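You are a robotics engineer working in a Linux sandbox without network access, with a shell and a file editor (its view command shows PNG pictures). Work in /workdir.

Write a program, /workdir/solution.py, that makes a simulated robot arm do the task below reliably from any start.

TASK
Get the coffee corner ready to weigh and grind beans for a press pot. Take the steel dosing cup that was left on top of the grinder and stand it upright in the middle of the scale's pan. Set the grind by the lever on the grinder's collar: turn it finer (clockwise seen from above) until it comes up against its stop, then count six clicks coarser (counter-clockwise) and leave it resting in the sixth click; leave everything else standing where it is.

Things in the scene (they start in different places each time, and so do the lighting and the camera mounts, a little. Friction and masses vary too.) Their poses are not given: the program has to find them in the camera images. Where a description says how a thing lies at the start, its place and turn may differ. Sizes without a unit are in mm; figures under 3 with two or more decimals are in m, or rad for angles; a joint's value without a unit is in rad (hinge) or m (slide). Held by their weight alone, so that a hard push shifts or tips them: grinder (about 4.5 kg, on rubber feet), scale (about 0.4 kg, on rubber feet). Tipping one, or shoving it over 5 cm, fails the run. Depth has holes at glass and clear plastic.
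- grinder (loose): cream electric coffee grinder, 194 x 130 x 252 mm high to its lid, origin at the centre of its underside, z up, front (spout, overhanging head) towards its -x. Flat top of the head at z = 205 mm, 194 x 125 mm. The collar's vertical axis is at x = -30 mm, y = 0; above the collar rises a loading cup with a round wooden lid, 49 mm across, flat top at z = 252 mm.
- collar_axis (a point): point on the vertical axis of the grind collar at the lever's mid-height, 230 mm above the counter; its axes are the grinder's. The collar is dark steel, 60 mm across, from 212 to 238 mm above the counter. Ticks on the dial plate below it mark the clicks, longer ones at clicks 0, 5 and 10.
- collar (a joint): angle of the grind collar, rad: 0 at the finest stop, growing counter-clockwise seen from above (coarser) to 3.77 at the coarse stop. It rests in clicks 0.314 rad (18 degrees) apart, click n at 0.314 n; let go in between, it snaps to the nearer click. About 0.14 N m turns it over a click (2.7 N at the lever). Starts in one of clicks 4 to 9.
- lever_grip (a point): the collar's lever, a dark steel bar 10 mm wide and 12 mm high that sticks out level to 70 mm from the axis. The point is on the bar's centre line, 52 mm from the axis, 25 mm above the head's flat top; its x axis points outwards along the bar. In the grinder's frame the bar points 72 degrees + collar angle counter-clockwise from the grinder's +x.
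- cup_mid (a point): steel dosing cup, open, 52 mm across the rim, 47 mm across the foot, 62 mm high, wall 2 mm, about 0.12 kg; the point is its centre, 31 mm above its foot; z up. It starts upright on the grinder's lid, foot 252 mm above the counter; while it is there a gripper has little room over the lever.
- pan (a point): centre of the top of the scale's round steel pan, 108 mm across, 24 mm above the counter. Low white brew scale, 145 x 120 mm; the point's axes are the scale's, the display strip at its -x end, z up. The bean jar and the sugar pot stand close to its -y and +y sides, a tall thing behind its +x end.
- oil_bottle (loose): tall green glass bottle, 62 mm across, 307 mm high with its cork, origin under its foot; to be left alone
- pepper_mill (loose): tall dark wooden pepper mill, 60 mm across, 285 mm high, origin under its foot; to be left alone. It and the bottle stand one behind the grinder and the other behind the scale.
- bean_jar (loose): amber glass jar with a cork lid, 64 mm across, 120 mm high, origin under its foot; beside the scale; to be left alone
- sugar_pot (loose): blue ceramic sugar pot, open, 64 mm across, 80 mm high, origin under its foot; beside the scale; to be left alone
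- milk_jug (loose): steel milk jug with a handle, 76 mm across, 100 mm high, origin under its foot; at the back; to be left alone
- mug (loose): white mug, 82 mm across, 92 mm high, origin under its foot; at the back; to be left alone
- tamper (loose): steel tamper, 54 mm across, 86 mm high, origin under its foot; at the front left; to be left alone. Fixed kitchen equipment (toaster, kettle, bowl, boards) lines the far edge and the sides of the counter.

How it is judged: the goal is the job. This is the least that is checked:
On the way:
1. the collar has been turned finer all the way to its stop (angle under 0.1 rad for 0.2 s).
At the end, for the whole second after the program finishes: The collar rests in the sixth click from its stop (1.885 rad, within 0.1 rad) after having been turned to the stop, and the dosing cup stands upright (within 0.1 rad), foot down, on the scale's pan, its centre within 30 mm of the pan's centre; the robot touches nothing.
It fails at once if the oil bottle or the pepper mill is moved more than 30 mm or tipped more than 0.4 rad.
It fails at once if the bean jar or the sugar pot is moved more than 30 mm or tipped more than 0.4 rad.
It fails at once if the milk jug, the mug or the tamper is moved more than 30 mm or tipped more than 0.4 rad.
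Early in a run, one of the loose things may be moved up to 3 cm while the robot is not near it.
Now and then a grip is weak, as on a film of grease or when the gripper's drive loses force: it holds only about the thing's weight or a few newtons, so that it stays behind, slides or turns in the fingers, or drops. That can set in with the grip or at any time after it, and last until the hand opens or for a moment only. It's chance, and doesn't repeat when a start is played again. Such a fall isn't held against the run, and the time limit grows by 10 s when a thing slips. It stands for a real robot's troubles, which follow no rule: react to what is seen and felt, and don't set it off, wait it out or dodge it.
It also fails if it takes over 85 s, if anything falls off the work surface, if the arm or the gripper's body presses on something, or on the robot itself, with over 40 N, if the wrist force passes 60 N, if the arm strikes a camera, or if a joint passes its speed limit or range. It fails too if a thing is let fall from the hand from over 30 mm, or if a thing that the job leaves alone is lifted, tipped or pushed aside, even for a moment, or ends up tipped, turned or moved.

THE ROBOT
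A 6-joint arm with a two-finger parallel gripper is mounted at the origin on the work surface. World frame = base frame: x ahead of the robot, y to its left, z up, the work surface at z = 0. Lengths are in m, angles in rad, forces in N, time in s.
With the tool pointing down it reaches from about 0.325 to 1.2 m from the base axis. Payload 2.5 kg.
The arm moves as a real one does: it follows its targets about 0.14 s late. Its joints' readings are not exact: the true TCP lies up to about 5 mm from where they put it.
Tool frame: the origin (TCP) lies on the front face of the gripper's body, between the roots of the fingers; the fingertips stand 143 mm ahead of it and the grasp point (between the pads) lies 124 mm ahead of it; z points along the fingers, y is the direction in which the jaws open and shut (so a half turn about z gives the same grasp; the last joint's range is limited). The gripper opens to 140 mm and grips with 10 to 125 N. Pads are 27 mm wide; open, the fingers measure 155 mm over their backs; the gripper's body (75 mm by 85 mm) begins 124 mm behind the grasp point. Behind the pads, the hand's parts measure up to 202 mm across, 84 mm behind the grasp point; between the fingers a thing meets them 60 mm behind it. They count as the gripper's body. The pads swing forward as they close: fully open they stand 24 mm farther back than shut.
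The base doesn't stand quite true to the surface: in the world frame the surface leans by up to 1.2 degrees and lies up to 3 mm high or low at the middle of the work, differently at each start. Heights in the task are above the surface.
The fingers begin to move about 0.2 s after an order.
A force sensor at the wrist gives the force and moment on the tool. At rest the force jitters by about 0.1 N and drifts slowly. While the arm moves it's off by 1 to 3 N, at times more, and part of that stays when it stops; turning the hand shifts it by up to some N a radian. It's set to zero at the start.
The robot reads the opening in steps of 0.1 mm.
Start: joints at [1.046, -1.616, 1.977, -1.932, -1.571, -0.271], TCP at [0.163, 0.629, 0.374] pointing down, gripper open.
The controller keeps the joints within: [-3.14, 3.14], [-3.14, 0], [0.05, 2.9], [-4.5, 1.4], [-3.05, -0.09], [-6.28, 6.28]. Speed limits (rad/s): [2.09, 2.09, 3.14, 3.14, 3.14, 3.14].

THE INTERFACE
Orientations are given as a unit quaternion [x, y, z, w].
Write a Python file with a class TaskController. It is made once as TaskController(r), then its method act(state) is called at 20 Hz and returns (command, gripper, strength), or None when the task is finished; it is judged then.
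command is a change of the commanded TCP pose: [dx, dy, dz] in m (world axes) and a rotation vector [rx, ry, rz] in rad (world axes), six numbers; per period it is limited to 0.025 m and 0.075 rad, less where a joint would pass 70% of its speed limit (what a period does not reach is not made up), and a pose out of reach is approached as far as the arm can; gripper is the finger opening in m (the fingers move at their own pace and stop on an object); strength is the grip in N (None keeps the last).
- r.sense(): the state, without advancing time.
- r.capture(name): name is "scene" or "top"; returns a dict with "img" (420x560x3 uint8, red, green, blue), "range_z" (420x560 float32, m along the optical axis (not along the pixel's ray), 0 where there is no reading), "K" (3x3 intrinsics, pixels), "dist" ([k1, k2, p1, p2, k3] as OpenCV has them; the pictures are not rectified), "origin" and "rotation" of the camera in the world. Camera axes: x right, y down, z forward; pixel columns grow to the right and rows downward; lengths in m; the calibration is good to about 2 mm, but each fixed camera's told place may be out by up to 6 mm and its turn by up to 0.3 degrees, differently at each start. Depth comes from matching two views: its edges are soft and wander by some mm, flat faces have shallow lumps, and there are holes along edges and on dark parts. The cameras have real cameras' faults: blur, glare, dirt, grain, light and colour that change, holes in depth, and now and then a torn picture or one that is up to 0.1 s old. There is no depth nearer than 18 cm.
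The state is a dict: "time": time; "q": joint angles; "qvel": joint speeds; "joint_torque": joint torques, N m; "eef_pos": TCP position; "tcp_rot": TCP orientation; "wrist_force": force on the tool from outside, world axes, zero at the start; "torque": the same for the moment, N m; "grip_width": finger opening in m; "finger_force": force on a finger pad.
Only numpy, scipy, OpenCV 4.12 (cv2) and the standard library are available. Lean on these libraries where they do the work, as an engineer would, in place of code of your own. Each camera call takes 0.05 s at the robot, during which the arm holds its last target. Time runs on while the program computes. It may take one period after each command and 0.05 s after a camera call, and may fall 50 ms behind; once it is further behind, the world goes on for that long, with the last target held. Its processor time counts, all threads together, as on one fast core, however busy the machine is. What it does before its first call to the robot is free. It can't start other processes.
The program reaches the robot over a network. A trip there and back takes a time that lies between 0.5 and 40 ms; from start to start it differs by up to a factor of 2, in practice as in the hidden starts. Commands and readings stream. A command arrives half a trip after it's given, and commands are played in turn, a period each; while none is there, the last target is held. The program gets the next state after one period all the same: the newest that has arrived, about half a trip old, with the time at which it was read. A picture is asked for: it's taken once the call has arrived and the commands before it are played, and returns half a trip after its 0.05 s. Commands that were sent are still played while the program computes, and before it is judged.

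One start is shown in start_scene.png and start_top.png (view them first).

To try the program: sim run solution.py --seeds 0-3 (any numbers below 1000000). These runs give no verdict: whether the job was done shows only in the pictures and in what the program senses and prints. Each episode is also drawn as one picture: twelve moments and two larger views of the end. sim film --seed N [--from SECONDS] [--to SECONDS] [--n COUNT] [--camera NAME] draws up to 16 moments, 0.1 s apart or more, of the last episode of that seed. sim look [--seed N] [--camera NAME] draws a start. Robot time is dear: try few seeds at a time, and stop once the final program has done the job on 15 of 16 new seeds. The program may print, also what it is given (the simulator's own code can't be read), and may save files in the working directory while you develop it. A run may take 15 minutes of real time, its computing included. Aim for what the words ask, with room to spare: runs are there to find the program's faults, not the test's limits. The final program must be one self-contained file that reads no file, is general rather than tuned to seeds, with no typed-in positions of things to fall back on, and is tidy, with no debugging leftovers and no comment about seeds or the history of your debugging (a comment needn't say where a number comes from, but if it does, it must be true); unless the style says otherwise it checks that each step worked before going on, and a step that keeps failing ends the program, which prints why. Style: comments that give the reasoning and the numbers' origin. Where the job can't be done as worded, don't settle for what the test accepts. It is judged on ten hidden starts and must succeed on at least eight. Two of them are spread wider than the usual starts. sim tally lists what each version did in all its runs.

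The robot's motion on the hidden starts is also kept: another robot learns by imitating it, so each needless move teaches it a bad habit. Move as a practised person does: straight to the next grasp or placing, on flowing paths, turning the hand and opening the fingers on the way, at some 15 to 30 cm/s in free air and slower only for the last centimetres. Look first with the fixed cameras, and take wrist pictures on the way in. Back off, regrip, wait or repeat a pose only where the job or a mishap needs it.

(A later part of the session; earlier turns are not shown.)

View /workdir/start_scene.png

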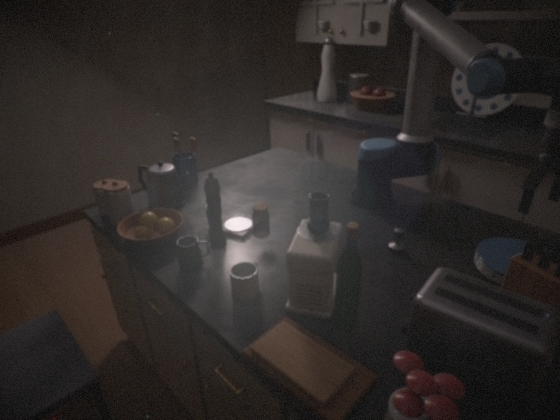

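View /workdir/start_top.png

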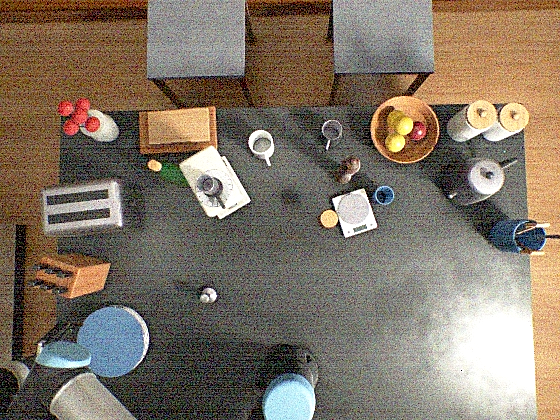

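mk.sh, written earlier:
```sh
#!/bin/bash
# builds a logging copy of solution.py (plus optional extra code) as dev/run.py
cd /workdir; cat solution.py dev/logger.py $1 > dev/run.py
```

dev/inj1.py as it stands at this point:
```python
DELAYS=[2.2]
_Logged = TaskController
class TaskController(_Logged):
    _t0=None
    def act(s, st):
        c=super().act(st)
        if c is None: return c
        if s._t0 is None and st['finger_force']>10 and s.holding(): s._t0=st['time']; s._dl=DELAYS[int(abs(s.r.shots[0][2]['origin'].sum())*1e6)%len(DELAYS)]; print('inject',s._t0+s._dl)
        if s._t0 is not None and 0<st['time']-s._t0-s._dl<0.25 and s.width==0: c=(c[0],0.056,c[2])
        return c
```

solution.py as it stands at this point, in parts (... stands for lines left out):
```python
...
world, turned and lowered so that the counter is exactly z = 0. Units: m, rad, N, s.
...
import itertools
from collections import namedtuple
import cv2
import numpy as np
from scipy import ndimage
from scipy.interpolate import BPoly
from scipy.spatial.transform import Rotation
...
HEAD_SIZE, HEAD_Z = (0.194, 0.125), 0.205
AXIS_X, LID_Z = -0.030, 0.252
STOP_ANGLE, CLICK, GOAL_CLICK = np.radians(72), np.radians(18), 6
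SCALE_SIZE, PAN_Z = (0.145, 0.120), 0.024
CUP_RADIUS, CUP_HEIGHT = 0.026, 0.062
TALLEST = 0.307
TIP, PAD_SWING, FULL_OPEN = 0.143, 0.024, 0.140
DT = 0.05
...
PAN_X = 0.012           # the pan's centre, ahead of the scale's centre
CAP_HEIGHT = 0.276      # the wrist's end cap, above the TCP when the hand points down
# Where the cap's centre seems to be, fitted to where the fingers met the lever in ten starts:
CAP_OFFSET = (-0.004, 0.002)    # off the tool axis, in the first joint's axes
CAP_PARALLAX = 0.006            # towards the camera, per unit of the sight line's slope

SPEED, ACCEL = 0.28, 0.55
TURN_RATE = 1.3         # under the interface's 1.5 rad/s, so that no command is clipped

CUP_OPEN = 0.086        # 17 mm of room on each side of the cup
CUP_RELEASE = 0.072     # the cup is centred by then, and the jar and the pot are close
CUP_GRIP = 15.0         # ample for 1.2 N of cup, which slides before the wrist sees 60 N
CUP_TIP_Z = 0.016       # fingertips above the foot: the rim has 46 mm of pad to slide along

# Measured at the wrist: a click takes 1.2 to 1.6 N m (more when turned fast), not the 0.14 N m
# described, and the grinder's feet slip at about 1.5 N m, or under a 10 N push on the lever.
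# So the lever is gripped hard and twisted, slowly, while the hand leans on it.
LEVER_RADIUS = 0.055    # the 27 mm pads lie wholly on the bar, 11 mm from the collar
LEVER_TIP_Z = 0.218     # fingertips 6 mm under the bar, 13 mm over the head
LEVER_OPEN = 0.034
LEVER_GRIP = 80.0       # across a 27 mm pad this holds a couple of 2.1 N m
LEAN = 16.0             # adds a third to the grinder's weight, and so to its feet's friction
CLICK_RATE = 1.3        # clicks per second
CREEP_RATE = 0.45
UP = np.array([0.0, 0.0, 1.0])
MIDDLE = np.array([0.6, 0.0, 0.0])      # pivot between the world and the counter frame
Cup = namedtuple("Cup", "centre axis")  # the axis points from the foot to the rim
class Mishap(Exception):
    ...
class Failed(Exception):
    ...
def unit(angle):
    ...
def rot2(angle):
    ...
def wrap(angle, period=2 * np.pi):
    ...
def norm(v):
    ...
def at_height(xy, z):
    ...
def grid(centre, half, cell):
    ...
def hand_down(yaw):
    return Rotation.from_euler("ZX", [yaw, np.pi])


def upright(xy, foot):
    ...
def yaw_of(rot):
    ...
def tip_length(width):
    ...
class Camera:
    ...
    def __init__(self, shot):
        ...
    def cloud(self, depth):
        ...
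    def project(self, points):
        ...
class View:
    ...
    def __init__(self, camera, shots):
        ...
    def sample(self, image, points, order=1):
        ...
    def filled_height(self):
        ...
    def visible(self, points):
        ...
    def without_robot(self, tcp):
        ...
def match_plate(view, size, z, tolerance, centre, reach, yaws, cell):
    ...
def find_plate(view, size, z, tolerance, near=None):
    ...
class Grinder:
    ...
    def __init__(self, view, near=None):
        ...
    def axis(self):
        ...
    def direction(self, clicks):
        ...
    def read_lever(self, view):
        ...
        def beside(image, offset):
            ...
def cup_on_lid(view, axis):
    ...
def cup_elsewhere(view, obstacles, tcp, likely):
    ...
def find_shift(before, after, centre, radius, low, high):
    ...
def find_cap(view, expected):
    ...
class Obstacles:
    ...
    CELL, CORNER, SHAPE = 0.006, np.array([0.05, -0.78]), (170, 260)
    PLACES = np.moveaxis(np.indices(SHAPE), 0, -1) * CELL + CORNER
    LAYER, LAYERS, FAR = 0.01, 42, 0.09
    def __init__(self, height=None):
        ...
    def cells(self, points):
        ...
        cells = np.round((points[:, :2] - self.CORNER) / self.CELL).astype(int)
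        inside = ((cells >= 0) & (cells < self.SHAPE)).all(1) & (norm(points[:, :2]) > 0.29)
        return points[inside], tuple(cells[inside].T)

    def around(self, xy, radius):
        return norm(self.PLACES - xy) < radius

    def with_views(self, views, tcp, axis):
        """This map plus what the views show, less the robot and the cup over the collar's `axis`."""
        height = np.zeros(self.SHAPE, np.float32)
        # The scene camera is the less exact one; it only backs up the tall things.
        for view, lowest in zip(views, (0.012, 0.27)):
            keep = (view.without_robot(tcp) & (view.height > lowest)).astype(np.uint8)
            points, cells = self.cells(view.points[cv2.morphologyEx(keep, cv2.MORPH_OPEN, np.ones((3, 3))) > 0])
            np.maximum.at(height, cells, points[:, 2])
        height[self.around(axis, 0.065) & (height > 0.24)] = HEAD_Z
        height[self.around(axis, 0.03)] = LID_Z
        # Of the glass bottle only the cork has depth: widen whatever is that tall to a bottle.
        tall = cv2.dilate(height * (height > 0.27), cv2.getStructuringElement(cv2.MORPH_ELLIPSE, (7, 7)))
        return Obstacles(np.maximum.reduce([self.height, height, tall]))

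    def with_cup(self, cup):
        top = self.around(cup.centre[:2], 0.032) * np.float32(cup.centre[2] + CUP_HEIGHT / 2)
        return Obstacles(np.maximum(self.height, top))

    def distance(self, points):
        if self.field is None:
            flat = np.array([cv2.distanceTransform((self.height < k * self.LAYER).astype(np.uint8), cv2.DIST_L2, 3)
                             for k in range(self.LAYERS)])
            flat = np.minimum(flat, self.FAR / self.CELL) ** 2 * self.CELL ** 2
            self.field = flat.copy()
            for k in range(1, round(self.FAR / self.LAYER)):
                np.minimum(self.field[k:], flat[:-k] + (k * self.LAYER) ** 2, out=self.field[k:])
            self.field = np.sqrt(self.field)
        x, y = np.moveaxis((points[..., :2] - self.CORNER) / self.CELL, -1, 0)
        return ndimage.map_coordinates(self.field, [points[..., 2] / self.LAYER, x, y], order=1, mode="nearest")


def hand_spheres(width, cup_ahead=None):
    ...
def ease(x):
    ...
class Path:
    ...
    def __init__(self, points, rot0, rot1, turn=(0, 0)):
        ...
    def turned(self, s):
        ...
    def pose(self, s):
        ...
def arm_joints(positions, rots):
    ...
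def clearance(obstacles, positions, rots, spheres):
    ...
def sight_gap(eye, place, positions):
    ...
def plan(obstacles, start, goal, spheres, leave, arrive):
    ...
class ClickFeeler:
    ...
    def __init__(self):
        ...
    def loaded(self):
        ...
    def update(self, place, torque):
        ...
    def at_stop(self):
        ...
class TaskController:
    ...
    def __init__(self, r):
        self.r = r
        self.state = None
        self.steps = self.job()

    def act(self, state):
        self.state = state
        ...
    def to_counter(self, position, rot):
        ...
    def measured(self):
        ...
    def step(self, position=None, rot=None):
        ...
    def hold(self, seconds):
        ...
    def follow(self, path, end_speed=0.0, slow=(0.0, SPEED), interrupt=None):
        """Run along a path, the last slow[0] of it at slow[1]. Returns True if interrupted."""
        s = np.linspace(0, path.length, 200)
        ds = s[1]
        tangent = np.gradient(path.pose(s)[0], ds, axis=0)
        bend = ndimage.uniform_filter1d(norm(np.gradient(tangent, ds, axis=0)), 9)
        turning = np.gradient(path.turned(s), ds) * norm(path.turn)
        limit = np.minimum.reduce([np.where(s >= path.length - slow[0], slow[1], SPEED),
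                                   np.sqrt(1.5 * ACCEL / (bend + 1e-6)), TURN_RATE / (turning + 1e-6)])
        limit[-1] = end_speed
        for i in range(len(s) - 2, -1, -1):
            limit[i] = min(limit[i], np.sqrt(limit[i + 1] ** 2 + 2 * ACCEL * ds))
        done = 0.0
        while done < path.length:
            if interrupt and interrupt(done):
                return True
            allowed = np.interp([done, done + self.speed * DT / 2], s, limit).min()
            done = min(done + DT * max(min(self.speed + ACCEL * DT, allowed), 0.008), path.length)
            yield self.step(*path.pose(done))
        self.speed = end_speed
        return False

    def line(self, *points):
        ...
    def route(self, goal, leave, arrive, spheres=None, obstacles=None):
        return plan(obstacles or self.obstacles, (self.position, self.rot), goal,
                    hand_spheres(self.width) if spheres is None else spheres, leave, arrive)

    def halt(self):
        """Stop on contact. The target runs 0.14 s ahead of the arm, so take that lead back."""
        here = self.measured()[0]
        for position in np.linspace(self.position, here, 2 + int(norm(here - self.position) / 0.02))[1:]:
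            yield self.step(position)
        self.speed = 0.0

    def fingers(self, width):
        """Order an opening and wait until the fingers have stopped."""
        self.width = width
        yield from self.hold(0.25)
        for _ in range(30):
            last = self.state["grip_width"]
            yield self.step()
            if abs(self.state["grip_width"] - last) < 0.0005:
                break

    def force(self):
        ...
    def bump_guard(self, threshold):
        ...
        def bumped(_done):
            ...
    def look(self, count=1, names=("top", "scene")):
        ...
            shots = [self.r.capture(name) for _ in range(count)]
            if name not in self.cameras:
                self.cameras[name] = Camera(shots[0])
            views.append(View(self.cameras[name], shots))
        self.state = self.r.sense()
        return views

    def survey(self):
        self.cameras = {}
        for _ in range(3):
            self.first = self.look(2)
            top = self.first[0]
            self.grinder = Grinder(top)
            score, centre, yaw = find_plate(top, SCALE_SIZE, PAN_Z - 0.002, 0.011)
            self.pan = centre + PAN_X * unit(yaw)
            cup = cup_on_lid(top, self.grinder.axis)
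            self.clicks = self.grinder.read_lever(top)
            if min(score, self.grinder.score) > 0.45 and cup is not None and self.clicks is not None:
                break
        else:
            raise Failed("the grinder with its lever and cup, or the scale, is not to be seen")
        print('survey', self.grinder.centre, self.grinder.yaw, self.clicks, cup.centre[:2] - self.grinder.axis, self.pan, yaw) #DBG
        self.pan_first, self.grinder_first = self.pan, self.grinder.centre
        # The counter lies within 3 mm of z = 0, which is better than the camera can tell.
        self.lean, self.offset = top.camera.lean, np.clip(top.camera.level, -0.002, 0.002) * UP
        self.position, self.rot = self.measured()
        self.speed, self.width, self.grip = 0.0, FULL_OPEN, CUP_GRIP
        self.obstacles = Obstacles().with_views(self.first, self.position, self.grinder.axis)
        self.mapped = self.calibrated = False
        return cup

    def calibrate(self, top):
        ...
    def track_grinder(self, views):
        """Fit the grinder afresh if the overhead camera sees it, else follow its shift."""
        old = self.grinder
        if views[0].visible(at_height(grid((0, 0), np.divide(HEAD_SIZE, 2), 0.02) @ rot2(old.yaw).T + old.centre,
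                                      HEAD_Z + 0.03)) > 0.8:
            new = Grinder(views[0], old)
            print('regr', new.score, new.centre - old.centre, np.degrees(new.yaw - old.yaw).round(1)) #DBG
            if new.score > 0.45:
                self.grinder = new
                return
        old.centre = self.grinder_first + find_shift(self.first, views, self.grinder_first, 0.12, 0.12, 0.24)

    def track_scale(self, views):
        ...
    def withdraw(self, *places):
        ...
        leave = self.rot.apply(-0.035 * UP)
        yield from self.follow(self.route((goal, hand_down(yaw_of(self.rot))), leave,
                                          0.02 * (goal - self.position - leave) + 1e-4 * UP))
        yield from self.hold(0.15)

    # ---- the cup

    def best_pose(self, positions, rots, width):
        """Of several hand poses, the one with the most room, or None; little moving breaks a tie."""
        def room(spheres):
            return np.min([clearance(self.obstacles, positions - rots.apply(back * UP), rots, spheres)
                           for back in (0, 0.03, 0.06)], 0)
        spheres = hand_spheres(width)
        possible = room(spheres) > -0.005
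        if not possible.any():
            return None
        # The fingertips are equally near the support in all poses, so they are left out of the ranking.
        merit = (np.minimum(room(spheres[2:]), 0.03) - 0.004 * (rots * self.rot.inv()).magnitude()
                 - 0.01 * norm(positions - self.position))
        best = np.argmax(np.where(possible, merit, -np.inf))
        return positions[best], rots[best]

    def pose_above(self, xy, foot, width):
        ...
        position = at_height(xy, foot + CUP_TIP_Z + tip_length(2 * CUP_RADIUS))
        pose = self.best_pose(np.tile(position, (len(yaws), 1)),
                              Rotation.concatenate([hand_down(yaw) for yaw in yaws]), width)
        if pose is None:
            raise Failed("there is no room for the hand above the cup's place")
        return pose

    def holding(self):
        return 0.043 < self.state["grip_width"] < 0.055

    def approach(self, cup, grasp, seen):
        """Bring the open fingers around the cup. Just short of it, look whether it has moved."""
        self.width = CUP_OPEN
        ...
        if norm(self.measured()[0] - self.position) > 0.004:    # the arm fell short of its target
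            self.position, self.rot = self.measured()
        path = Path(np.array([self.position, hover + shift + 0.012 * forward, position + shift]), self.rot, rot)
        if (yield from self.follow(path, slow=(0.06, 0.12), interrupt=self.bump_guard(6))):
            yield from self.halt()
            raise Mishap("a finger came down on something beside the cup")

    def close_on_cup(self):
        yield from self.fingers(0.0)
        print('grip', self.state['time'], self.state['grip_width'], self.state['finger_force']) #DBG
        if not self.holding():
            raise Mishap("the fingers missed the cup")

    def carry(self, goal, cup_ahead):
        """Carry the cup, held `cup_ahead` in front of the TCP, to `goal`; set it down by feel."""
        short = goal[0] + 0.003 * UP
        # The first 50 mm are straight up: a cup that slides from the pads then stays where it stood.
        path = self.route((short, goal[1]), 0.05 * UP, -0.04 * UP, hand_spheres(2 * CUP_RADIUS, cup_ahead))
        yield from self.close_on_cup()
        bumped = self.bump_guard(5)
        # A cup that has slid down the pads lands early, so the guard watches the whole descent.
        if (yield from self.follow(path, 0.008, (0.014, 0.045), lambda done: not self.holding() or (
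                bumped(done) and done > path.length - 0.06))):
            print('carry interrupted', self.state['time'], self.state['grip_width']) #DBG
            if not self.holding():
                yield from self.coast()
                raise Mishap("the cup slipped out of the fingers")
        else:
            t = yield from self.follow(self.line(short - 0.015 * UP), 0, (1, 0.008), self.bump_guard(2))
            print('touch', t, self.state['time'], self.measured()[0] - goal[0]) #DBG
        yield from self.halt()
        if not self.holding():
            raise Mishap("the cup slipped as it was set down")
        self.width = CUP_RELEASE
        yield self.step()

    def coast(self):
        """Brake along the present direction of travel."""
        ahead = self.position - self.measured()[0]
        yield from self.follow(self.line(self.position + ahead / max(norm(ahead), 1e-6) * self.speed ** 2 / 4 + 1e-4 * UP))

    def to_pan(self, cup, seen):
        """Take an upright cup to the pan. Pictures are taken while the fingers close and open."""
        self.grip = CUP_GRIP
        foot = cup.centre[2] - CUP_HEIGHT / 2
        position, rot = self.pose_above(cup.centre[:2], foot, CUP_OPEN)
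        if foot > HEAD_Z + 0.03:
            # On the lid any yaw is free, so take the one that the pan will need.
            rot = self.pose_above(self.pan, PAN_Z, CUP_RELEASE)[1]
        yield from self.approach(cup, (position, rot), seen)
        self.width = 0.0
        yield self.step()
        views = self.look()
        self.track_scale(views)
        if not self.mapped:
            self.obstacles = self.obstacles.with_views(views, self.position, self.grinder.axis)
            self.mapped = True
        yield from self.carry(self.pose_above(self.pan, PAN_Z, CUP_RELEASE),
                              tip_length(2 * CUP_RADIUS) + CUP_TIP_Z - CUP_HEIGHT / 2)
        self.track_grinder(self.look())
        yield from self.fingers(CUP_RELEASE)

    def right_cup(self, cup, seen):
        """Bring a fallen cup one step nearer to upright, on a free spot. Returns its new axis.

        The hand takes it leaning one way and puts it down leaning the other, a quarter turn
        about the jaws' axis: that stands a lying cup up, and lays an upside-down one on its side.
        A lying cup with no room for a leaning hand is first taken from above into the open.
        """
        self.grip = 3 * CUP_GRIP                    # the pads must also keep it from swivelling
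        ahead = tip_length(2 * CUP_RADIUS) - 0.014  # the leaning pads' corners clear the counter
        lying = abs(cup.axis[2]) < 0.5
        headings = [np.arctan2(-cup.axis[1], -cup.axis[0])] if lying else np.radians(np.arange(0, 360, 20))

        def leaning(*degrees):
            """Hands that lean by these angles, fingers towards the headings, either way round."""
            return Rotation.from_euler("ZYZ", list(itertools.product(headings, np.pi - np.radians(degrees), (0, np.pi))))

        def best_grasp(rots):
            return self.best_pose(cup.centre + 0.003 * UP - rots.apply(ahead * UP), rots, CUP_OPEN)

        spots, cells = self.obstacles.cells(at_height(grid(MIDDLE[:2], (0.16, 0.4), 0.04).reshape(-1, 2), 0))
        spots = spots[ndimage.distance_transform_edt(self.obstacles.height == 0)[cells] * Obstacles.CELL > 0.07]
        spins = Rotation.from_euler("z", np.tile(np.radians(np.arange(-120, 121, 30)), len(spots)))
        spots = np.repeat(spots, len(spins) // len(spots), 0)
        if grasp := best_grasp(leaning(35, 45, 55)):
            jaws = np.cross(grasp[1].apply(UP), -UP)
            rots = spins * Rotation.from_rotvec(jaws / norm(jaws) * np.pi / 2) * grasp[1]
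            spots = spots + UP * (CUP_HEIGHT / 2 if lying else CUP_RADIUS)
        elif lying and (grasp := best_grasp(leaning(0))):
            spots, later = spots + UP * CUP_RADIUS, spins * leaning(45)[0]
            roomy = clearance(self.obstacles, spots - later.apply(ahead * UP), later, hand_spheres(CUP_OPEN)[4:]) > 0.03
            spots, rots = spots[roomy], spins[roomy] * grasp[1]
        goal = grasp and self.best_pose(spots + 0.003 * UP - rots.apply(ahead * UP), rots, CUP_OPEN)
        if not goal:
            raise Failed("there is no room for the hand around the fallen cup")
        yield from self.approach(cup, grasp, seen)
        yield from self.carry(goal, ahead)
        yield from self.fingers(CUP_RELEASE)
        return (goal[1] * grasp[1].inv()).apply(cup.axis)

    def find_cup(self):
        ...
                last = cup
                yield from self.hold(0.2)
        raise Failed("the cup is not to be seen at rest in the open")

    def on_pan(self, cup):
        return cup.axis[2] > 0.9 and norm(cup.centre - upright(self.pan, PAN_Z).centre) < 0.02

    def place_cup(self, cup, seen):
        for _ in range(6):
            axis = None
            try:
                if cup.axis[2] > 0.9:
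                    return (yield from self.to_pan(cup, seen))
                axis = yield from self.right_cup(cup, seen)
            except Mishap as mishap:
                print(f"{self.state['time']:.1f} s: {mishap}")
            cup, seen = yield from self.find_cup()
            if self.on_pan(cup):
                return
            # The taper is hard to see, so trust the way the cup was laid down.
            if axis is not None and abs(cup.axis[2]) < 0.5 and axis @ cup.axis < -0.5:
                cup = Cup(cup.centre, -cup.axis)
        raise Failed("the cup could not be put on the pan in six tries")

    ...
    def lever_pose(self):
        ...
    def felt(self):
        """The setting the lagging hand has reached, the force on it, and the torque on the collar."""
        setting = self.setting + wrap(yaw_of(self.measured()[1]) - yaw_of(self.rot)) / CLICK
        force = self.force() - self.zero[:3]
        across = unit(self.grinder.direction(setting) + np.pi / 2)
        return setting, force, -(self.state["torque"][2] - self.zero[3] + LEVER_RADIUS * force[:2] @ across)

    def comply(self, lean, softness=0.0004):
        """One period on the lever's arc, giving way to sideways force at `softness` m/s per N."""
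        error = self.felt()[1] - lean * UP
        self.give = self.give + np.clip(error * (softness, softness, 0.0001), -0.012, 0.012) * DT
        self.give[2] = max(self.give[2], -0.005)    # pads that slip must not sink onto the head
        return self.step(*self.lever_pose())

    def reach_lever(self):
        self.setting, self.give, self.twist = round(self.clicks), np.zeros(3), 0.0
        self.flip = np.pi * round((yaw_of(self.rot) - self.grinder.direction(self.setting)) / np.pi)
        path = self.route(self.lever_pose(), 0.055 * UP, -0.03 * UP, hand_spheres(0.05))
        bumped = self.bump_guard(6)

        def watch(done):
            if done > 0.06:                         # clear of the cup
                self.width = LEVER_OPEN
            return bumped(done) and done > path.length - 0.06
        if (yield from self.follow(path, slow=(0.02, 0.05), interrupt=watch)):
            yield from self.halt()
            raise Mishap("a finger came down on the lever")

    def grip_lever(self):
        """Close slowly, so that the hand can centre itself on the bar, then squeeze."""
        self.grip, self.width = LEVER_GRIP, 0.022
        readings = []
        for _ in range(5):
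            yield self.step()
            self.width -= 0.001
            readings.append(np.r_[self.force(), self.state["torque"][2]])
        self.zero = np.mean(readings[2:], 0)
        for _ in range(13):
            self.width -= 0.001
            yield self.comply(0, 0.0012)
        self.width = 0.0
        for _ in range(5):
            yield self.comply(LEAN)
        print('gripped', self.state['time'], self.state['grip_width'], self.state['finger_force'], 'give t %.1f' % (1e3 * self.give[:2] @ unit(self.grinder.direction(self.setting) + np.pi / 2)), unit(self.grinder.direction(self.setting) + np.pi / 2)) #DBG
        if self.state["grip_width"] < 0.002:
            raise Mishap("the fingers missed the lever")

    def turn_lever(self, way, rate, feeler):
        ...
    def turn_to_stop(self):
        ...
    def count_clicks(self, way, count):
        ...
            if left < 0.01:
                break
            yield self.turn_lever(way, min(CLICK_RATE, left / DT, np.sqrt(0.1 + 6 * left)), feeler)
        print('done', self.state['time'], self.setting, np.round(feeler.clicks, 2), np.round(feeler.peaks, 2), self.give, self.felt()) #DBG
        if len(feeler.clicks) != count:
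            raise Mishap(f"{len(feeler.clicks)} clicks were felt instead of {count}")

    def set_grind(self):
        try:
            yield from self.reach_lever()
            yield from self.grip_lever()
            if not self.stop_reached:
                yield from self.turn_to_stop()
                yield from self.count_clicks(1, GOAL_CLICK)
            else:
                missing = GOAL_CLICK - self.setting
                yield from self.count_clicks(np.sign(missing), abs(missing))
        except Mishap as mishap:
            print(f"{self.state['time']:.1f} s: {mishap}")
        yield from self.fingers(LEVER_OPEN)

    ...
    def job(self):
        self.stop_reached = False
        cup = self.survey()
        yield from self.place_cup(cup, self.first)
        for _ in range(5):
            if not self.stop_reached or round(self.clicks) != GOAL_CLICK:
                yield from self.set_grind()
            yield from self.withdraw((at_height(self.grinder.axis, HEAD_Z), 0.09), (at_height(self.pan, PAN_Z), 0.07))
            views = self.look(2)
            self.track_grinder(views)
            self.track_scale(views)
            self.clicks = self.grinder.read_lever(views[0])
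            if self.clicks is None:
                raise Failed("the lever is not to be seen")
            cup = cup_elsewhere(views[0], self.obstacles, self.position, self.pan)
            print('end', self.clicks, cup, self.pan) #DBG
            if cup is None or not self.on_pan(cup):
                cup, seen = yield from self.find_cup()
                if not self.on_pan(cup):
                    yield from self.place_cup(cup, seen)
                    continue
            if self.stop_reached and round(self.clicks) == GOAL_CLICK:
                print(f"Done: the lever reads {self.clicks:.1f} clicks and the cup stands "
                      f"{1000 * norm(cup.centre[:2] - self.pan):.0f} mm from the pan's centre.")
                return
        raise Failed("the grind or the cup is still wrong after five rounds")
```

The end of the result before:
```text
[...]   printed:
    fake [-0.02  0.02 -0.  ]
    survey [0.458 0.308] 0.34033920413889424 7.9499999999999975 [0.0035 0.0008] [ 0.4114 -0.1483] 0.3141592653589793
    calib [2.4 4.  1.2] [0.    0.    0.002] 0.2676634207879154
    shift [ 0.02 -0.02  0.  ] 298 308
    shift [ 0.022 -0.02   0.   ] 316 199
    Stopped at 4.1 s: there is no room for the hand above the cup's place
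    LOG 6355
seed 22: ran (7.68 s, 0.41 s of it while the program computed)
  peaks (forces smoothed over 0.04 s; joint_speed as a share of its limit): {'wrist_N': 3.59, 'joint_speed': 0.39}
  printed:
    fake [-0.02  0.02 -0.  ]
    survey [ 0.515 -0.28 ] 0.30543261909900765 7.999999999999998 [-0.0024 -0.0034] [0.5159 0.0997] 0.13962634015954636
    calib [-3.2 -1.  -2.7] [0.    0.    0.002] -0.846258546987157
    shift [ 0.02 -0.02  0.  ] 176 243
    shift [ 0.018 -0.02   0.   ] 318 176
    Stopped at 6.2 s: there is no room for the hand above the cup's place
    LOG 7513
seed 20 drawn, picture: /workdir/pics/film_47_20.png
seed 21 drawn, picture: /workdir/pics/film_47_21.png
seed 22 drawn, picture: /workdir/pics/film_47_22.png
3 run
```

```bash
cd /workdir; python3 - <<'E'
exec(open('dev/ed.py').read())
import re
s=s.replace("self.lean","self.tilt").replace("camera.lean","camera.tilt").replace("LEAN","PRESS").replace("def comply(self, lean,","def comply(self, press,").replace("[1] - lean * UP","[1] - press * UP")
rep("while the hand leans on it.","while the hand presses down on it.")
between("    def with_views(","    def with_cup",'''    def with_views(self, views, tcp, axis):
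        """This map brought up to date, without the robot and the cup over the collar's `axis`."""
        # What the overhead camera now sees through has been moved; what is hidden is kept.
        gone = views[0].sample(views[0].height, np.dstack([self.PLACES, self.height]), 0) < self.height - 0.02
        height = np.where(gone, 0, self.height)
        # The scene camera is the less exact one; it only backs up the tall things.
        for view, lowest in zip(views, (0.012, 0.27)):
            keep = (view.without_robot(tcp) & (view.height > lowest)).astype(np.uint8)
            points, cells = self.cells(view.points[cv2.morphologyEx(keep, cv2.MORPH_OPEN, np.ones((3, 3))) > 0])
            np.maximum.at(height, cells, points[:, 2])
        height[self.around(axis, 0.065) & (height > 0.24)] = HEAD_Z
        height[self.around(axis, 0.03)] = LID_Z
        return Obstacles(height)

    def solid(self):
        """The heights with whatever is tall widened to a bottle, of which only the cork has depth."""
        disc = cv2.getStructuringElement(cv2.MORPH_ELLIPSE, (7, 7))
        return np.maximum(self.height, cv2.dilate(self.height * (self.height > 0.27), disc))

''')
between("            flat = np.array([cv2.distanceTransform","            flat = np.minimum",'''            # Distances within each level first, then combined with those of the levels below.
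            solid = self.solid()
            flat = np.array([cv2.distanceTransform((solid < k * self.LAYER).astype(np.uint8), cv2.DIST_L2, 3)
                             for k in range(self.LAYERS)])
''')
rep("distance_transform_edt(self.obstacles.height == 0)","distance_transform_edt(self.obstacles.solid() == 0)")
between("    def best_pose(","    def holding",'''    def best_pose(self, positions, rots, width, penalty=0.0):
        """Of several hand poses, the one with the most room, or None; little moving breaks a tie."""
        def room(spheres):
            return np.min([clearance(self.obstacles, positions - rots.apply(back * UP), rots, spheres)
                           for back in (0, 0.03, 0.06)], 0)

        spheres = hand_spheres(width)
        possible = room(spheres) > -0.005           # the spheres and the map both err on the fat side
        if not possible.any():
            return None
        # The fingertips are equally near the support in all poses, so they are left out of the
        # ranking. Room beyond 30 mm is worth nothing, and the first 12 mm count threefold.
        gap = room(spheres[2:])
        merit = np.minimum(gap, 0.03) + 2 * np.minimum(gap, 0.012) - penalty
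        merit -= 0.004 * (rots * self.rot.inv()).magnitude() + 0.01 * norm(positions - self.position)
        best = np.argmax(np.where(possible, merit, -np.inf))
        print('room', gap[best].round(3), np.broadcast_to(penalty, gap.shape)[best]) #DBG
        return positions[best], rots[best]

    def pose_above(self, xy, foot, width, leeway=0.0):
        """The hand pose that holds, from above, a cup standing at `xy` on the height `foot`.

        Only where it is tight may the place be changed, by `leeway`.
        """
        shifts = np.vstack([(0, 0), leeway * unit(np.radians(np.arange(0, 360, 45)))])
        yaws = yaw_of(self.rot) + np.radians(np.arange(-90, 90, 7.5))
        shifts, yaws = np.repeat(shifts, len(yaws), 0), np.tile(yaws, len(shifts))
        positions = at_height(xy + shifts, foot + CUP_TIP_Z + tip_length(2 * CUP_RADIUS))
        pose = self.best_pose(positions, hand_down(yaws), width, penalty=1.5 * norm(shifts))
        if pose is None:
            raise Failed("there is no room for the hand above the cup's place")
        return pose

    def pose_on_pan(self):
        return self.pose_above(self.pan, PAN_Z, CUP_RELEASE, leeway=0.008)

''')
rep('Rotation.from_euler("ZX", [yaw, np.pi])','Rotation.from_euler("ZX", np.stack(np.broadcast_arrays(yaw, np.pi), -1))')
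rep("self.pose_above(self.pan, PAN_Z, CUP_RELEASE)[1]","self.pose_on_pan()[1]")
between("        yield from self.carry(self.pose_above","        self.track_grinder(self.look())","        yield from self.carry(self.pose_on_pan(), tip_length(2 * CUP_RADIUS) + CUP_TIP_Z - CUP_HEIGHT / 2)\n")
rep("PAN_Z).centre) < 0.02\n","PAN_Z).centre) < 0.022\n")
between("    def close_on_cup","    def to_pan",'''    def carry(self, goal, cup_ahead):
        """Grip the cup, `cup_ahead` in front of the TCP, carry it to `goal` and set it down by feel."""
        short = goal[0] + 0.003 * UP
        # The first 50 mm are straight up: a cup that slides from the pads then stays where it stood.
        path = self.route((short, goal[1]), 0.05 * UP, -0.04 * UP, hand_spheres(2 * CUP_RADIUS, cup_ahead))
        yield from self.fingers(0.0)
        print('grip', self.state['time'], self.state['grip_width'], self.state['finger_force']) #DBG
        if not self.holding():
            raise Mishap("the fingers missed the cup")
        bumped = self.bump_guard(5)

        def watch(done):
            # A cup that has slid down the pads lands early, by up to their length.
            return not self.holding() or (bumped(done) and done > path.length - 0.06)

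        if not (yield from self.follow(path, TOUCH_SPEED, slow=(0.014, 0.045), interrupt=watch)):
            yield from self.follow(self.line(short - 0.015 * UP), slow=(1, TOUCH_SPEED),
                                   interrupt=self.bump_guard(2))
        print('touch', self.state['time'], self.measured()[0] - goal[0]) #DBG
        if not self.holding():
            yield from self.brake()
            raise Mishap("the cup slipped out of the fingers")
        yield from self.halt()
        self.width = CUP_RELEASE
        yield self.step()

''')
rep('''    def fingers(self''','''    def brake(self):
        """Stop within four periods along the present direction of travel."""
        lead = self.position - self.measured()[0]
        stride = lead / max(norm(lead), 1e-6) * self.speed * DT
        for share in (0.75, 0.5, 0.25, 0):
            yield self.step(self.position + share * stride)

    def fingers(self''')
rep("allowed), 0.008)","allowed), TOUCH_SPEED)")
rep("TURN_RATE = 1.3 ","TOUCH_SPEED = 0.008     # the arm is stiff and 0.14 s late: at this pace a touch peaks near 12 N\nTURN_RATE = 1.3 ")
rep("        self.state = None\n","""        self.state = None
        self.cameras = {}
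        self.speed, self.width, self.grip = 0.0, FULL_OPEN, CUP_GRIP
        self.mapped = self.calibrated = self.stop_reached = False
""")
rep("    def survey(self):\n        self.cameras = {}\n",'    def survey(self):\n        """Find everything, and the counter frame, before the arm moves. Returns the cup."""\n')
rep("        self.speed, self.width, self.grip = 0.0, FULL_OPEN, CUP_GRIP\n        self.obstacles","        self.obstacles")
rep("        self.mapped = self.calibrated = False\n","")
rep("        self.stop_reached = False\n        cup","        cup")
between("        for _ in range(5):\n            if not self.stop_reached",'            views = self.look(2)\n            self.track_grinder','''        ground = False
        for round_ in range(5):
            if not ground:
                yield from self.set_grind()
            yield from self.withdraw((at_height(self.grinder.axis, HEAD_Z), 0.09),
                                     (at_height(self.pan, PAN_Z), 0.07))
''')
s=s.replace("ground = False","grind_set = False").replace("if not ground:","if not grind_set:").replace("for round_ in","for attempt in")
rep('''                raise Failed("the lever is not to be seen")
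''','''                raise Failed("the lever is not to be seen")
            # The camera reads to about 0.2 of a click. A lever that looks unseated is taken once more.
            grind_set = self.stop_reached and abs(self.clicks - GOAL_CLICK) < (0.5 if attempt else 0.3)
''')
rep("            if self.stop_reached and round(self.clicks) == GOAL_CLICK:","            if grind_set:")
between("        if views[0].visible(at_height(grid","            new = Grinder",'''        head = grid((0, 0), np.divide(HEAD_SIZE, 2), 0.02) @ rot2(old.yaw).T + old.centre
        if views[0].visible(at_height(head, HEAD_Z + 0.03)) > 0.8:
''')
rep('''            return Rotation.from_euler("ZYZ", list(itertools.product(headings, np.pi - np.radians(degrees), (0, np.pi))))''','''            angles = itertools.product(headings, np.pi - np.radians(degrees), (0, np.pi))
            return Rotation.from_euler("ZYZ", list(angles))''')
rep('''            roomy = clearance(self.obstacles, spots - later.apply(ahead * UP), later, hand_spheres(CUP_OPEN)[4:]) > 0.03
''','''            gap = clearance(self.obstacles, spots - later.apply(ahead * UP), later, hand_spheres(CUP_OPEN)[4:])
            roomy = gap >= min(0.03, gap.max())
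''')
rep("    def place_cup(self, cup, seen):\n",'    def place_cup(self, cup, seen):\n        """Get the cup onto the pan from wherever the views `seen` show it."""\n')
rep("    def set_grind(self):\n",'    def set_grind(self):\n        """To the stop and six clicks back; after a mishap, carry on from the click that is seen."""\n')
rep("                missing = GOAL_CLICK - self.setting\n                yield from self.count_clicks(np.sign(missing), abs(missing))","                missing = GOAL_CLICK - self.setting     # if none, the grip alone has seated it\n                yield from self.count_clicks(np.sign(missing), abs(missing))")
rep("        self.setting, self.give, self.twist = round(self.clicks),","        self.setting, self.give, self.twist = max(round(self.clicks), 0),")
rep("        self.flip = np.pi * round(","        # A half turn of the hand gives the same grip: take the nearer one.\n        self.flip = np.pi * round(")
save()
E
awk 'length>116 && !/#DBG/{print FILENAME": "FNR": "length}' solution.py
dev/mk.sh dev/inj3.py; sim run dev/run.py --seeds 21-22 | cut -c1-200
(echo "DELAYS=[2.2]"; cat dev/inj.py; cat <<'E'
_bp=_Base.best_pose
def _bp2(self,p,r,w,penalty=0.0):
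    if len(p)==6 and not hasattr(self,'_once'): self._once=1; print('forced no room'); return None
    return _bp(self,p,r,w,penalty)
_Base.best_pose=_bp2
E
) > dev/inj1.py; dev/mk.sh dev/inj1.py;  sim run dev/run.py --seeds 12,15 | cut -c1-170
```

```text
seed 21: ran (32.7 s, 0.8 s of it while the program computed)
  peaks (forces smoothed over 0.04 s; joint_speed as a share of its limit): {'wrist_N': 28.11, 'joint_speed': 0.39}
  printed:
    fake [-0.02  0.02 -0.  ]
    survey [0.458 0.308] 0.34033920413889424 7.9499999999999975 [0.0035 0.0008] [ 0.4114 -0.1483] 0.3141592653589793
    room 0.031 0.0
    room 0.017 0.012
    calib [3.4 4.5 0.7] [0.    0.    0.002] 0.2676628578912051
    shift [ 0.02 -0.02  0.  ] 287 297
    shift [ 0.016 -0.02   0.   ] 295 168
    room 0.031 0.0
    grip 4.775 0.0516 15.10158730028504
    touch 8.175 [-0.      0.      0.0029]
    regr 0.731100037909875 [0. 0.] -0.5
    gripped 12.8583 0.005200000000000001 80.74840962270741 give t 0.1 [ 0.8192 -0.5736]
    weak at 19.8583
    stop 19.4583 0.08434206235787879 [-7.49 -6.52 -5.54 -4.57 -3.53 -2.55 -1.58 -0.54] [1.38 1.42 1.32 1.29 1.29 1.21 1.36 1.3 ] (np.float64(0.044), np.float64(0.77)) [ 0.0003 -0.004  -0.0019]
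    20.2 s: the grip on the lever gave way
    regr 0.7495506150999318 [0. 0.] 0.5
    shift [ 0.02 -0.02  0.  ] 260 140
    cupscore 1.0
    end 0.9999999999999996 Cup(centre=array([ 0.4304, -0.1736,  0.0559], dtype=float32), axis=array([0., 0., 1.])) [ 0.4314 -0.1683]
    gripped 25.3833 0.005200000000000001 80.69618328965589 give t 1.0 [-0.9426 -0.3338]
    done 29.2833 5.89328587780406 [1.57 2.55 3.52 4.5  5.54] [1.41 1.33 1.33 1.26 1.22] [-0.0034 -0.0032 -0.0015] (np.float64(5.780320200348311), array([-1.1257, -5.5172, 18.9896]), np.float64(-0.1370
    regr 0.732387951838893 [0. 0.] -0.5
    shift [ 0.016 -0.024  0.   ] 260 136
    cupscore 1.0
    end 5.899999999999999 Cup(centre=array([ 0.4324, -0.1755,  0.0559], dtype=float32), axis=array([0., 0., 1.])) [ 0.4274 -0.1723]
    Done: the lever reads 5.9 clicks and the cup stands 6 mm from the pan's centre.
    LOG 6355
seed 22: ran (36.0 s, 0.72 s of it while the program computed)
  peaks (forces smoothed over 0.04 s; joint_speed as a share of its limit): {'wrist_N': 27.4, 'joint_speed': 0.37}
  printed:
    fake [ 0.02 -0.02  0.  ]
    survey [ 0.555 -0.32 ] 0.30543261909900765 7.999999999999998 [-0.0023 -0.0034] [0.5559 0.0597] 0.13962634015954636
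    room 0.04 0.0
    room 0.011 0.012
    calib [-4.5 -0.7 -2.8] [0.    0.    0.002] -0.8406593588235922
    shift [-0.02  0.02  0.  ] 257 228
    shift [-0.022  0.018  0.   ] 303 154
    room 0.029 0.0
    grip 6.825 0.051300000000000005 15.124130852971618
    touch 10.325 [-0.0001  0.      0.0004]
    regr 0.6893056357437142 [0. 0.] 0.0
    gripped 15.1 0.005 77.03609881438751 give t -1.2 [ 0.8039 -0.5948]
    weak at 22.1
    stop 21.8 0.0385422922694028 [-7.49 -6.52 -5.54 -4.5  -3.53 -2.55 -1.58 -0.54] [1.37 1.27 1.28 1.27 1.22 1.16 1.26 1.26] (np.float64(0.067), np.float64(0.99)) [-0.0029 -0.0063 -0.0019]
    22.4 s: the grip on the lever gave way
    regr 0.6946925218089076 [-0.001  0.   ] 0.0
    shift [-0.022  0.018  0.   ] 257 166
    cupscore 1.0
    end 0.04999999999999982 Cup(centre=array([0.5395, 0.0808, 0.0564], dtype=float32), axis=array([0., 0., 1.])) [0.5339 0.0777]
    gripped 27.925 0.005 76.3367668203864 give t 4.5 [-1.      0.0087]
    done 32.575 5.890695413860139 [0.57 1.55 2.59 3.56 4.54 5.58] [1.3  1.26 1.28 1.25 1.22 1.16] [-0.0074 -0.0027 -0.0018] (np.float64(5.765924063908472), array([ 1.7802, -6.4807, 14.0928]), np.float
    regr 0.7058620752182525 [0. 0.] 0.0
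    shift [-0.022  0.02   0.   ] 266 175
    cupscore 1.0
    end 5.949999999999998 Cup(centre=array([0.5392, 0.0807, 0.0564], dtype=float32), axis=array([0., 0., 1.])) [0.5339 0.0797]
    Done: the lever reads 5.9 clicks and the cup stands 5 mm from the pan's centre.
    LOG 7513
seed 21 drawn, picture: /workdir/pics/film_49_21.png
seed 22 drawn, picture: /workdir/pics/film_49_22.png
2 run
seed 12: ran (64.97 s, 0.79 s of it while the program computed)
  peaks (forces smoothed over 0.04 s; joint_speed as a share of its limit): {'wrist_N': 10.25, 'joint_speed': 0.38}
  printed:
    survey [ 0.446 -0.277] 0.3316125578789226 7.049999999999998 [-0.001  -0.0009] [0.4593 0.1699] -0.3490658503988659
    room 0.04 0.0
    room 0.032 0.0
    calib [-1.9  1.7 -4. ] [0.     0.     0.0004] -0.9678512464172958
    room 0.032 0.0
    inject 8.15
    grip 6.15 0.0514 15.361428846309764
    touch 8.45 [-0.0277 -0.0562  0.1479]
    8.7 s: the cup slipped out of the fingers
    cupscore 0.97
    lying [ 0.462  -0.8869] 0.13146974 [-31.8095  -4.1258]
    found 11.1083 Cup(centre=array([0.4157, 0.2093, 0.0474], dtype=float32), axis=array([ 0.462 , -0.8869,  0.    ]))
    cupscore 0.91
    lying [ 0.488  -0.8729] 0.15146306 [-28.0385 -11.2924]
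    found 11.6167 Cup(centre=array([0.4141, 0.2112, 0.0459], dtype=float32), axis=array([ 0.488 , -0.8729,  0.    ]))
    forced no room
    room 0.035 0.0
    room 0.038 0.0
    grip 14.85 0.049800000000000004 43.960096117461944
    touch 18.85 [-0.0001  0.     -0.004 ]
    cupscore 0.97
    lying [-0.071  -0.9975] -0.09057296535516361 [-30.3951   2.9234]
    found 21.6583 Cup(centre=array([ 0.6855, -0.0082,  0.025 ]), axis=array([0.071 , 0.9975, 0.    ]))
    cupscore 0.98
    lying [-0.089 -0.996] -0.055031253152369904 [-32.6598   1.2891]
    found 22.1667 Cup(centre=array([ 0.6853, -0.0065,  0.025 ]), axis=array([0.089, 0.996, 0.   ]))
    room 0.031 0.0
    room 0.034 0.0
    grip 25.8583 0.0497 43.55320791437407
    touch 29.8583 [ 0.     -0.     -0.0083]
    cupscore 1.0
    found 32.6667 Cup(centre=array([ 0.6432, -0.2869,  0.031 ]), axis=array([-0., -0., -1.]))
    cupscore 1.0
    found 33.175 Cup(centre=array([ 0.6427, -0.2874,  0.031 ]), axis=array([-0., -0., -1.]))
    room 0.032 0.0
    room 0.03 0.0
    grip 36.65 0.048600000000000004 44.962084762773884
    touch 40.25 [-0.      0.     -0.0047]
    cupscore 0.99
    lying [-0.069  -0.9976] -0.11056720260292749 [-24.4584  -2.5406]
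    found 43.2083 Cup(centre=array([0.6868, 0.0076, 0.025 ]), axis=array([0.069 , 0.9976, 0.    ]))
    cupscore 0.99
    lying [-0.1218 -0.9926] -0.14717247698069613 [-26.3757  -0.804 ]
    found 43.7167 Cup(centre=array([0.687 , 0.0076, 0.025 ]), axis=array([0.1218, 0.9926, 0.    ]))
    room 0.035 0.0
    room 0.034 0.0
    grip 47.45 0.049 44.97874060791219
    touch 49.8 [-0.      0.     -0.0003]
    cupscore 0.97
    lying [-0.5793 -0.8151] -0.03106059780392922 [-29.8728  -1.3539]
    found 52.5583 Cup(centre=array([ 0.6833, -0.0835,  0.025 ]), axis=array([0.5793, 0.8151, 0.    ]))
    cupscore 0.98
    lying [-0.5006 -0.8657] -0.04826708217855048 [-33.7877  -5.5795]
    found 53.0667 Cup(centre=array([ 0.6842, -0.0843,  0.025 ]), axis=array([0.5006, 0.8657, 0.    ]))
    room 0.035 0.0
    room 0.033 0.0
    grip 56.9333 0.050300000000000004 43.09966352884658
    touch 60.2333 [-0.      0.     -0.0027]
    cupscore 1.0
    found 63.0917 Cup(centre=array([ 0.7736, -0.0268,  0.031 ]), axis=array([0., 0., 1.]))
    cupscore 1.0
    found 63.6 Cup(centre=array([ 0.7755, -0.0266,  0.031 ]), axis=array([0., 0., 1.]))
    Stopped at 63.3 s: the cup could not be put on the pan in six tries
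    LOG 5431
seed 15: ran (54.12 s, 1.25 s of it while the program computed)
  peaks (forces smoothed over 0.04 s; joint_speed as a share of its limit): {'wrist_N': 47.75, 'joint_speed': 0.28}
  printed:
    survey [0.528 0.319] -0.3141592653589793 8.949999999999998 [0.0038 0.0045] [ 0.518 -0.147] -0.08726646259971647
    room 0.038 0.0
    room 0.035 0.0
    calib [1.8 3.1 1.6] [0.     0.     0.0008] 0.27152403143474163
    room 0.032 0.0
    inject 6.525
    grip 4.525 0.0519 15.010390871726251
    touch 6.825 [-0.0286  0.0734  0.1584]
    7.0 s: the cup slipped out of the fingers
    cupscore 1.0
    found 9.4917 Cup(centre=array([ 0.4817, -0.0927,  0.048 ], dtype=float32), axis=array([0., 0., 1.]))
    cupscore 0.99
    found 10.0083 Cup(centre=array([ 0.483 , -0.089 ,  0.0456], dtype=float32), axis=array([0., 0., 1.]))
    cupscore 1.0
    found 10.525 Cup(centre=array([ 0.4805, -0.0927,  0.0478], dtype=float32), axis=array([0., 0., 1.]))
    cupscore 0.94
    found 11.0417 Cup(centre=array([ 0.4818, -0.0905,  0.0464], dtype=float32), axis=array([0., 0., 1.]))
    room 0.03 0.0
    room 0.031 0.0
    grip 14.4917 0.057600000000000005 14.739232905849349
    14.5 s: the fingers missed the cup
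    cupscore 0.95
    found 17.0667 Cup(centre=array([ 0.4822, -0.0864,  0.044 ], dtype=float32), axis=array([0., 0., 1.]))
    cupscore 0.95
    found 17.5917 Cup(centre=array([ 0.4772, -0.0862,  0.0449], dtype=float32), axis=array([0., 0., 1.]))
    cupscore 0.97
    found 18.1167 Cup(centre=array([ 0.4839, -0.0855,  0.0429], dtype=float32), axis=array([0., 0., 1.]))
    cupscore 0.95
    found 18.6417 Cup(centre=array([ 0.4831, -0.0862,  0.044 ], dtype=float32), axis=array([0., 0., 1.]))
    room 0.028 0.0
    room 0.031 0.0
    grip 22.1583 0.0574 13.745302793977316
    22.2 s: the fingers missed the cup
    cupscore 1.0
    found 24.825 Cup(centre=array([ 0.4761, -0.0891,  0.0464], dtype=float32), axis=array([0., 0., 1.]))
    cupscore 0.95
    found 25.3417 Cup(centre=array([ 0.4745, -0.085 ,  0.0435], dtype=float32), axis=array([0., 0., 1.]))
    cupscore 0.97
    found 25.8583 Cup(centre=array([ 0.4813, -0.0838,  0.0425], dtype=float32), axis=array([0., 0., 1.]))
    cupscore 1.0
    found 26.375 Cup(centre=array([ 0.4771, -0.0881,  0.0454], dtype=float32), axis=array([0., 0., 1.]))
    cupscore 0.95
    found 26.8917 Cup(centre=array([ 0.4804, -0.0845,  0.0425], dtype=float32), axis=array([0., 0., 1.]))
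    cupscore 0.97
    found 27.4083 Cup(centre=array([ 0.4777, -0.0872,  0.0452], dtype=float32), axis=array([0., 0., 1.]))
    cupscore 0.97
    found 27.925 Cup(centre=array([ 0.48  , -0.0875,  0.0447], dtype=float32), axis=array([0., 0., 1.]))
    room 0.028 0.0
    room 0.031 0.0
    grip 31.4333 0.057600000000000005 14.35340852269178
    31.4 s: the fingers missed the cup
    cupscore 0.97
    found 34.05 Cup(centre=array([ 0.4763, -0.0846,  0.0428], dtype=float32), axis=array([0., 0., 1.]))
    cupscore 0.95
    found 34.5667 Cup(centre=array([ 0.4745, -0.0839,  0.0428], dtype=float32), axis=array([0., 0., 1.]))
    room 0.028 0.0
    room 0.031 0.0
    grip 38.15 0.0565 13.904410162914473
    38.1 s: the fingers missed the cup
    cupscore 1.0
    found 40.825 Cup(centre=array([ 0.473 , -0.0836,  0.0417], dtype=float32), axis=array([0., 0., 1.]))
    cupscore 1.0
    found 41.35 Cup(centre=array([ 0.4734, -0.0812,  0.031 ]), axis=array([0., 0., 1.]))
    cupscore 1.0
    found 41.875 Cup(centre=array([ 0.4734, -0.0823,  0.0409], dtype=float32), axis=array([0., 0., 1.]))
    cupscore 0.97
    found 42.4 Cup(centre=array([ 0.474 , -0.0807,  0.031 ]), axis=array([0., 0., 1.]))
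    cupscore 1.0
    found 42.925 Cup(centre=array([ 0.4741, -0.0828,  0.0417], dtype=float32), axis=array([0., 0., 1.]))
    cupscore 0.97
    found 43.4417 Cup(centre=array([ 0.4744, -0.0801,  0.031 ]), axis=array([0., 0., 1.]))
    cupscore 1.0
    found 43.9583 Cup(centre=array([ 0.4724, -0.0809,  0.031 ]), axis=array([0., 0., 1.]))
    room 0.016 0.0
    room 0.031 0.0
    grip 47.4583 0.0574 21.633815324644274
    47.5 s: the fingers missed the cup
    cupscore 0.97
    found 50.125 Cup(centre=array([ 0.4741, -0.081 ,  0.031 ]), axis=array([0., 0., 1.]))
    cupscore 1.0
    found 50.6417 Cup(centre=array([ 0.4741, -0.0829,  0.0417], dtype=float32), axis=array([0., 0., 1.]))
    cupscore 1.0
    found 51.1583 Cup(centre=array([ 0.4725, -0.0823,  0.0344], dtype=float32), axis=array([0., 0., 1.]))
    cupscore 1.0
    found 51.675 Cup(centre=array([ 0.4715, -0.0832,  0.0409], dtype=float32), axis=array([0., 0., 1.]))
    cupscore 1.0
    found 52.1917 Cup(centre=array([ 0.4716, -0.0831,  0.0344], dtype=float32), axis=array([0., 0., 1.]))
    cupscore 1.0
    found 52.7167 Cup(centre=array([ 0.4736, -0.0823,  0.0344], dtype=float32), axis=array([0., 0., 1.]))
    Stopped at 52.4 s: the cup could not be put on the pan in six tries
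    LOG 9115
seed 12 drawn, picture: /workdir/pics/film_51_12.png
seed 15 drawn, picture: /workdir/pics/film_51_15.png
2 run
```

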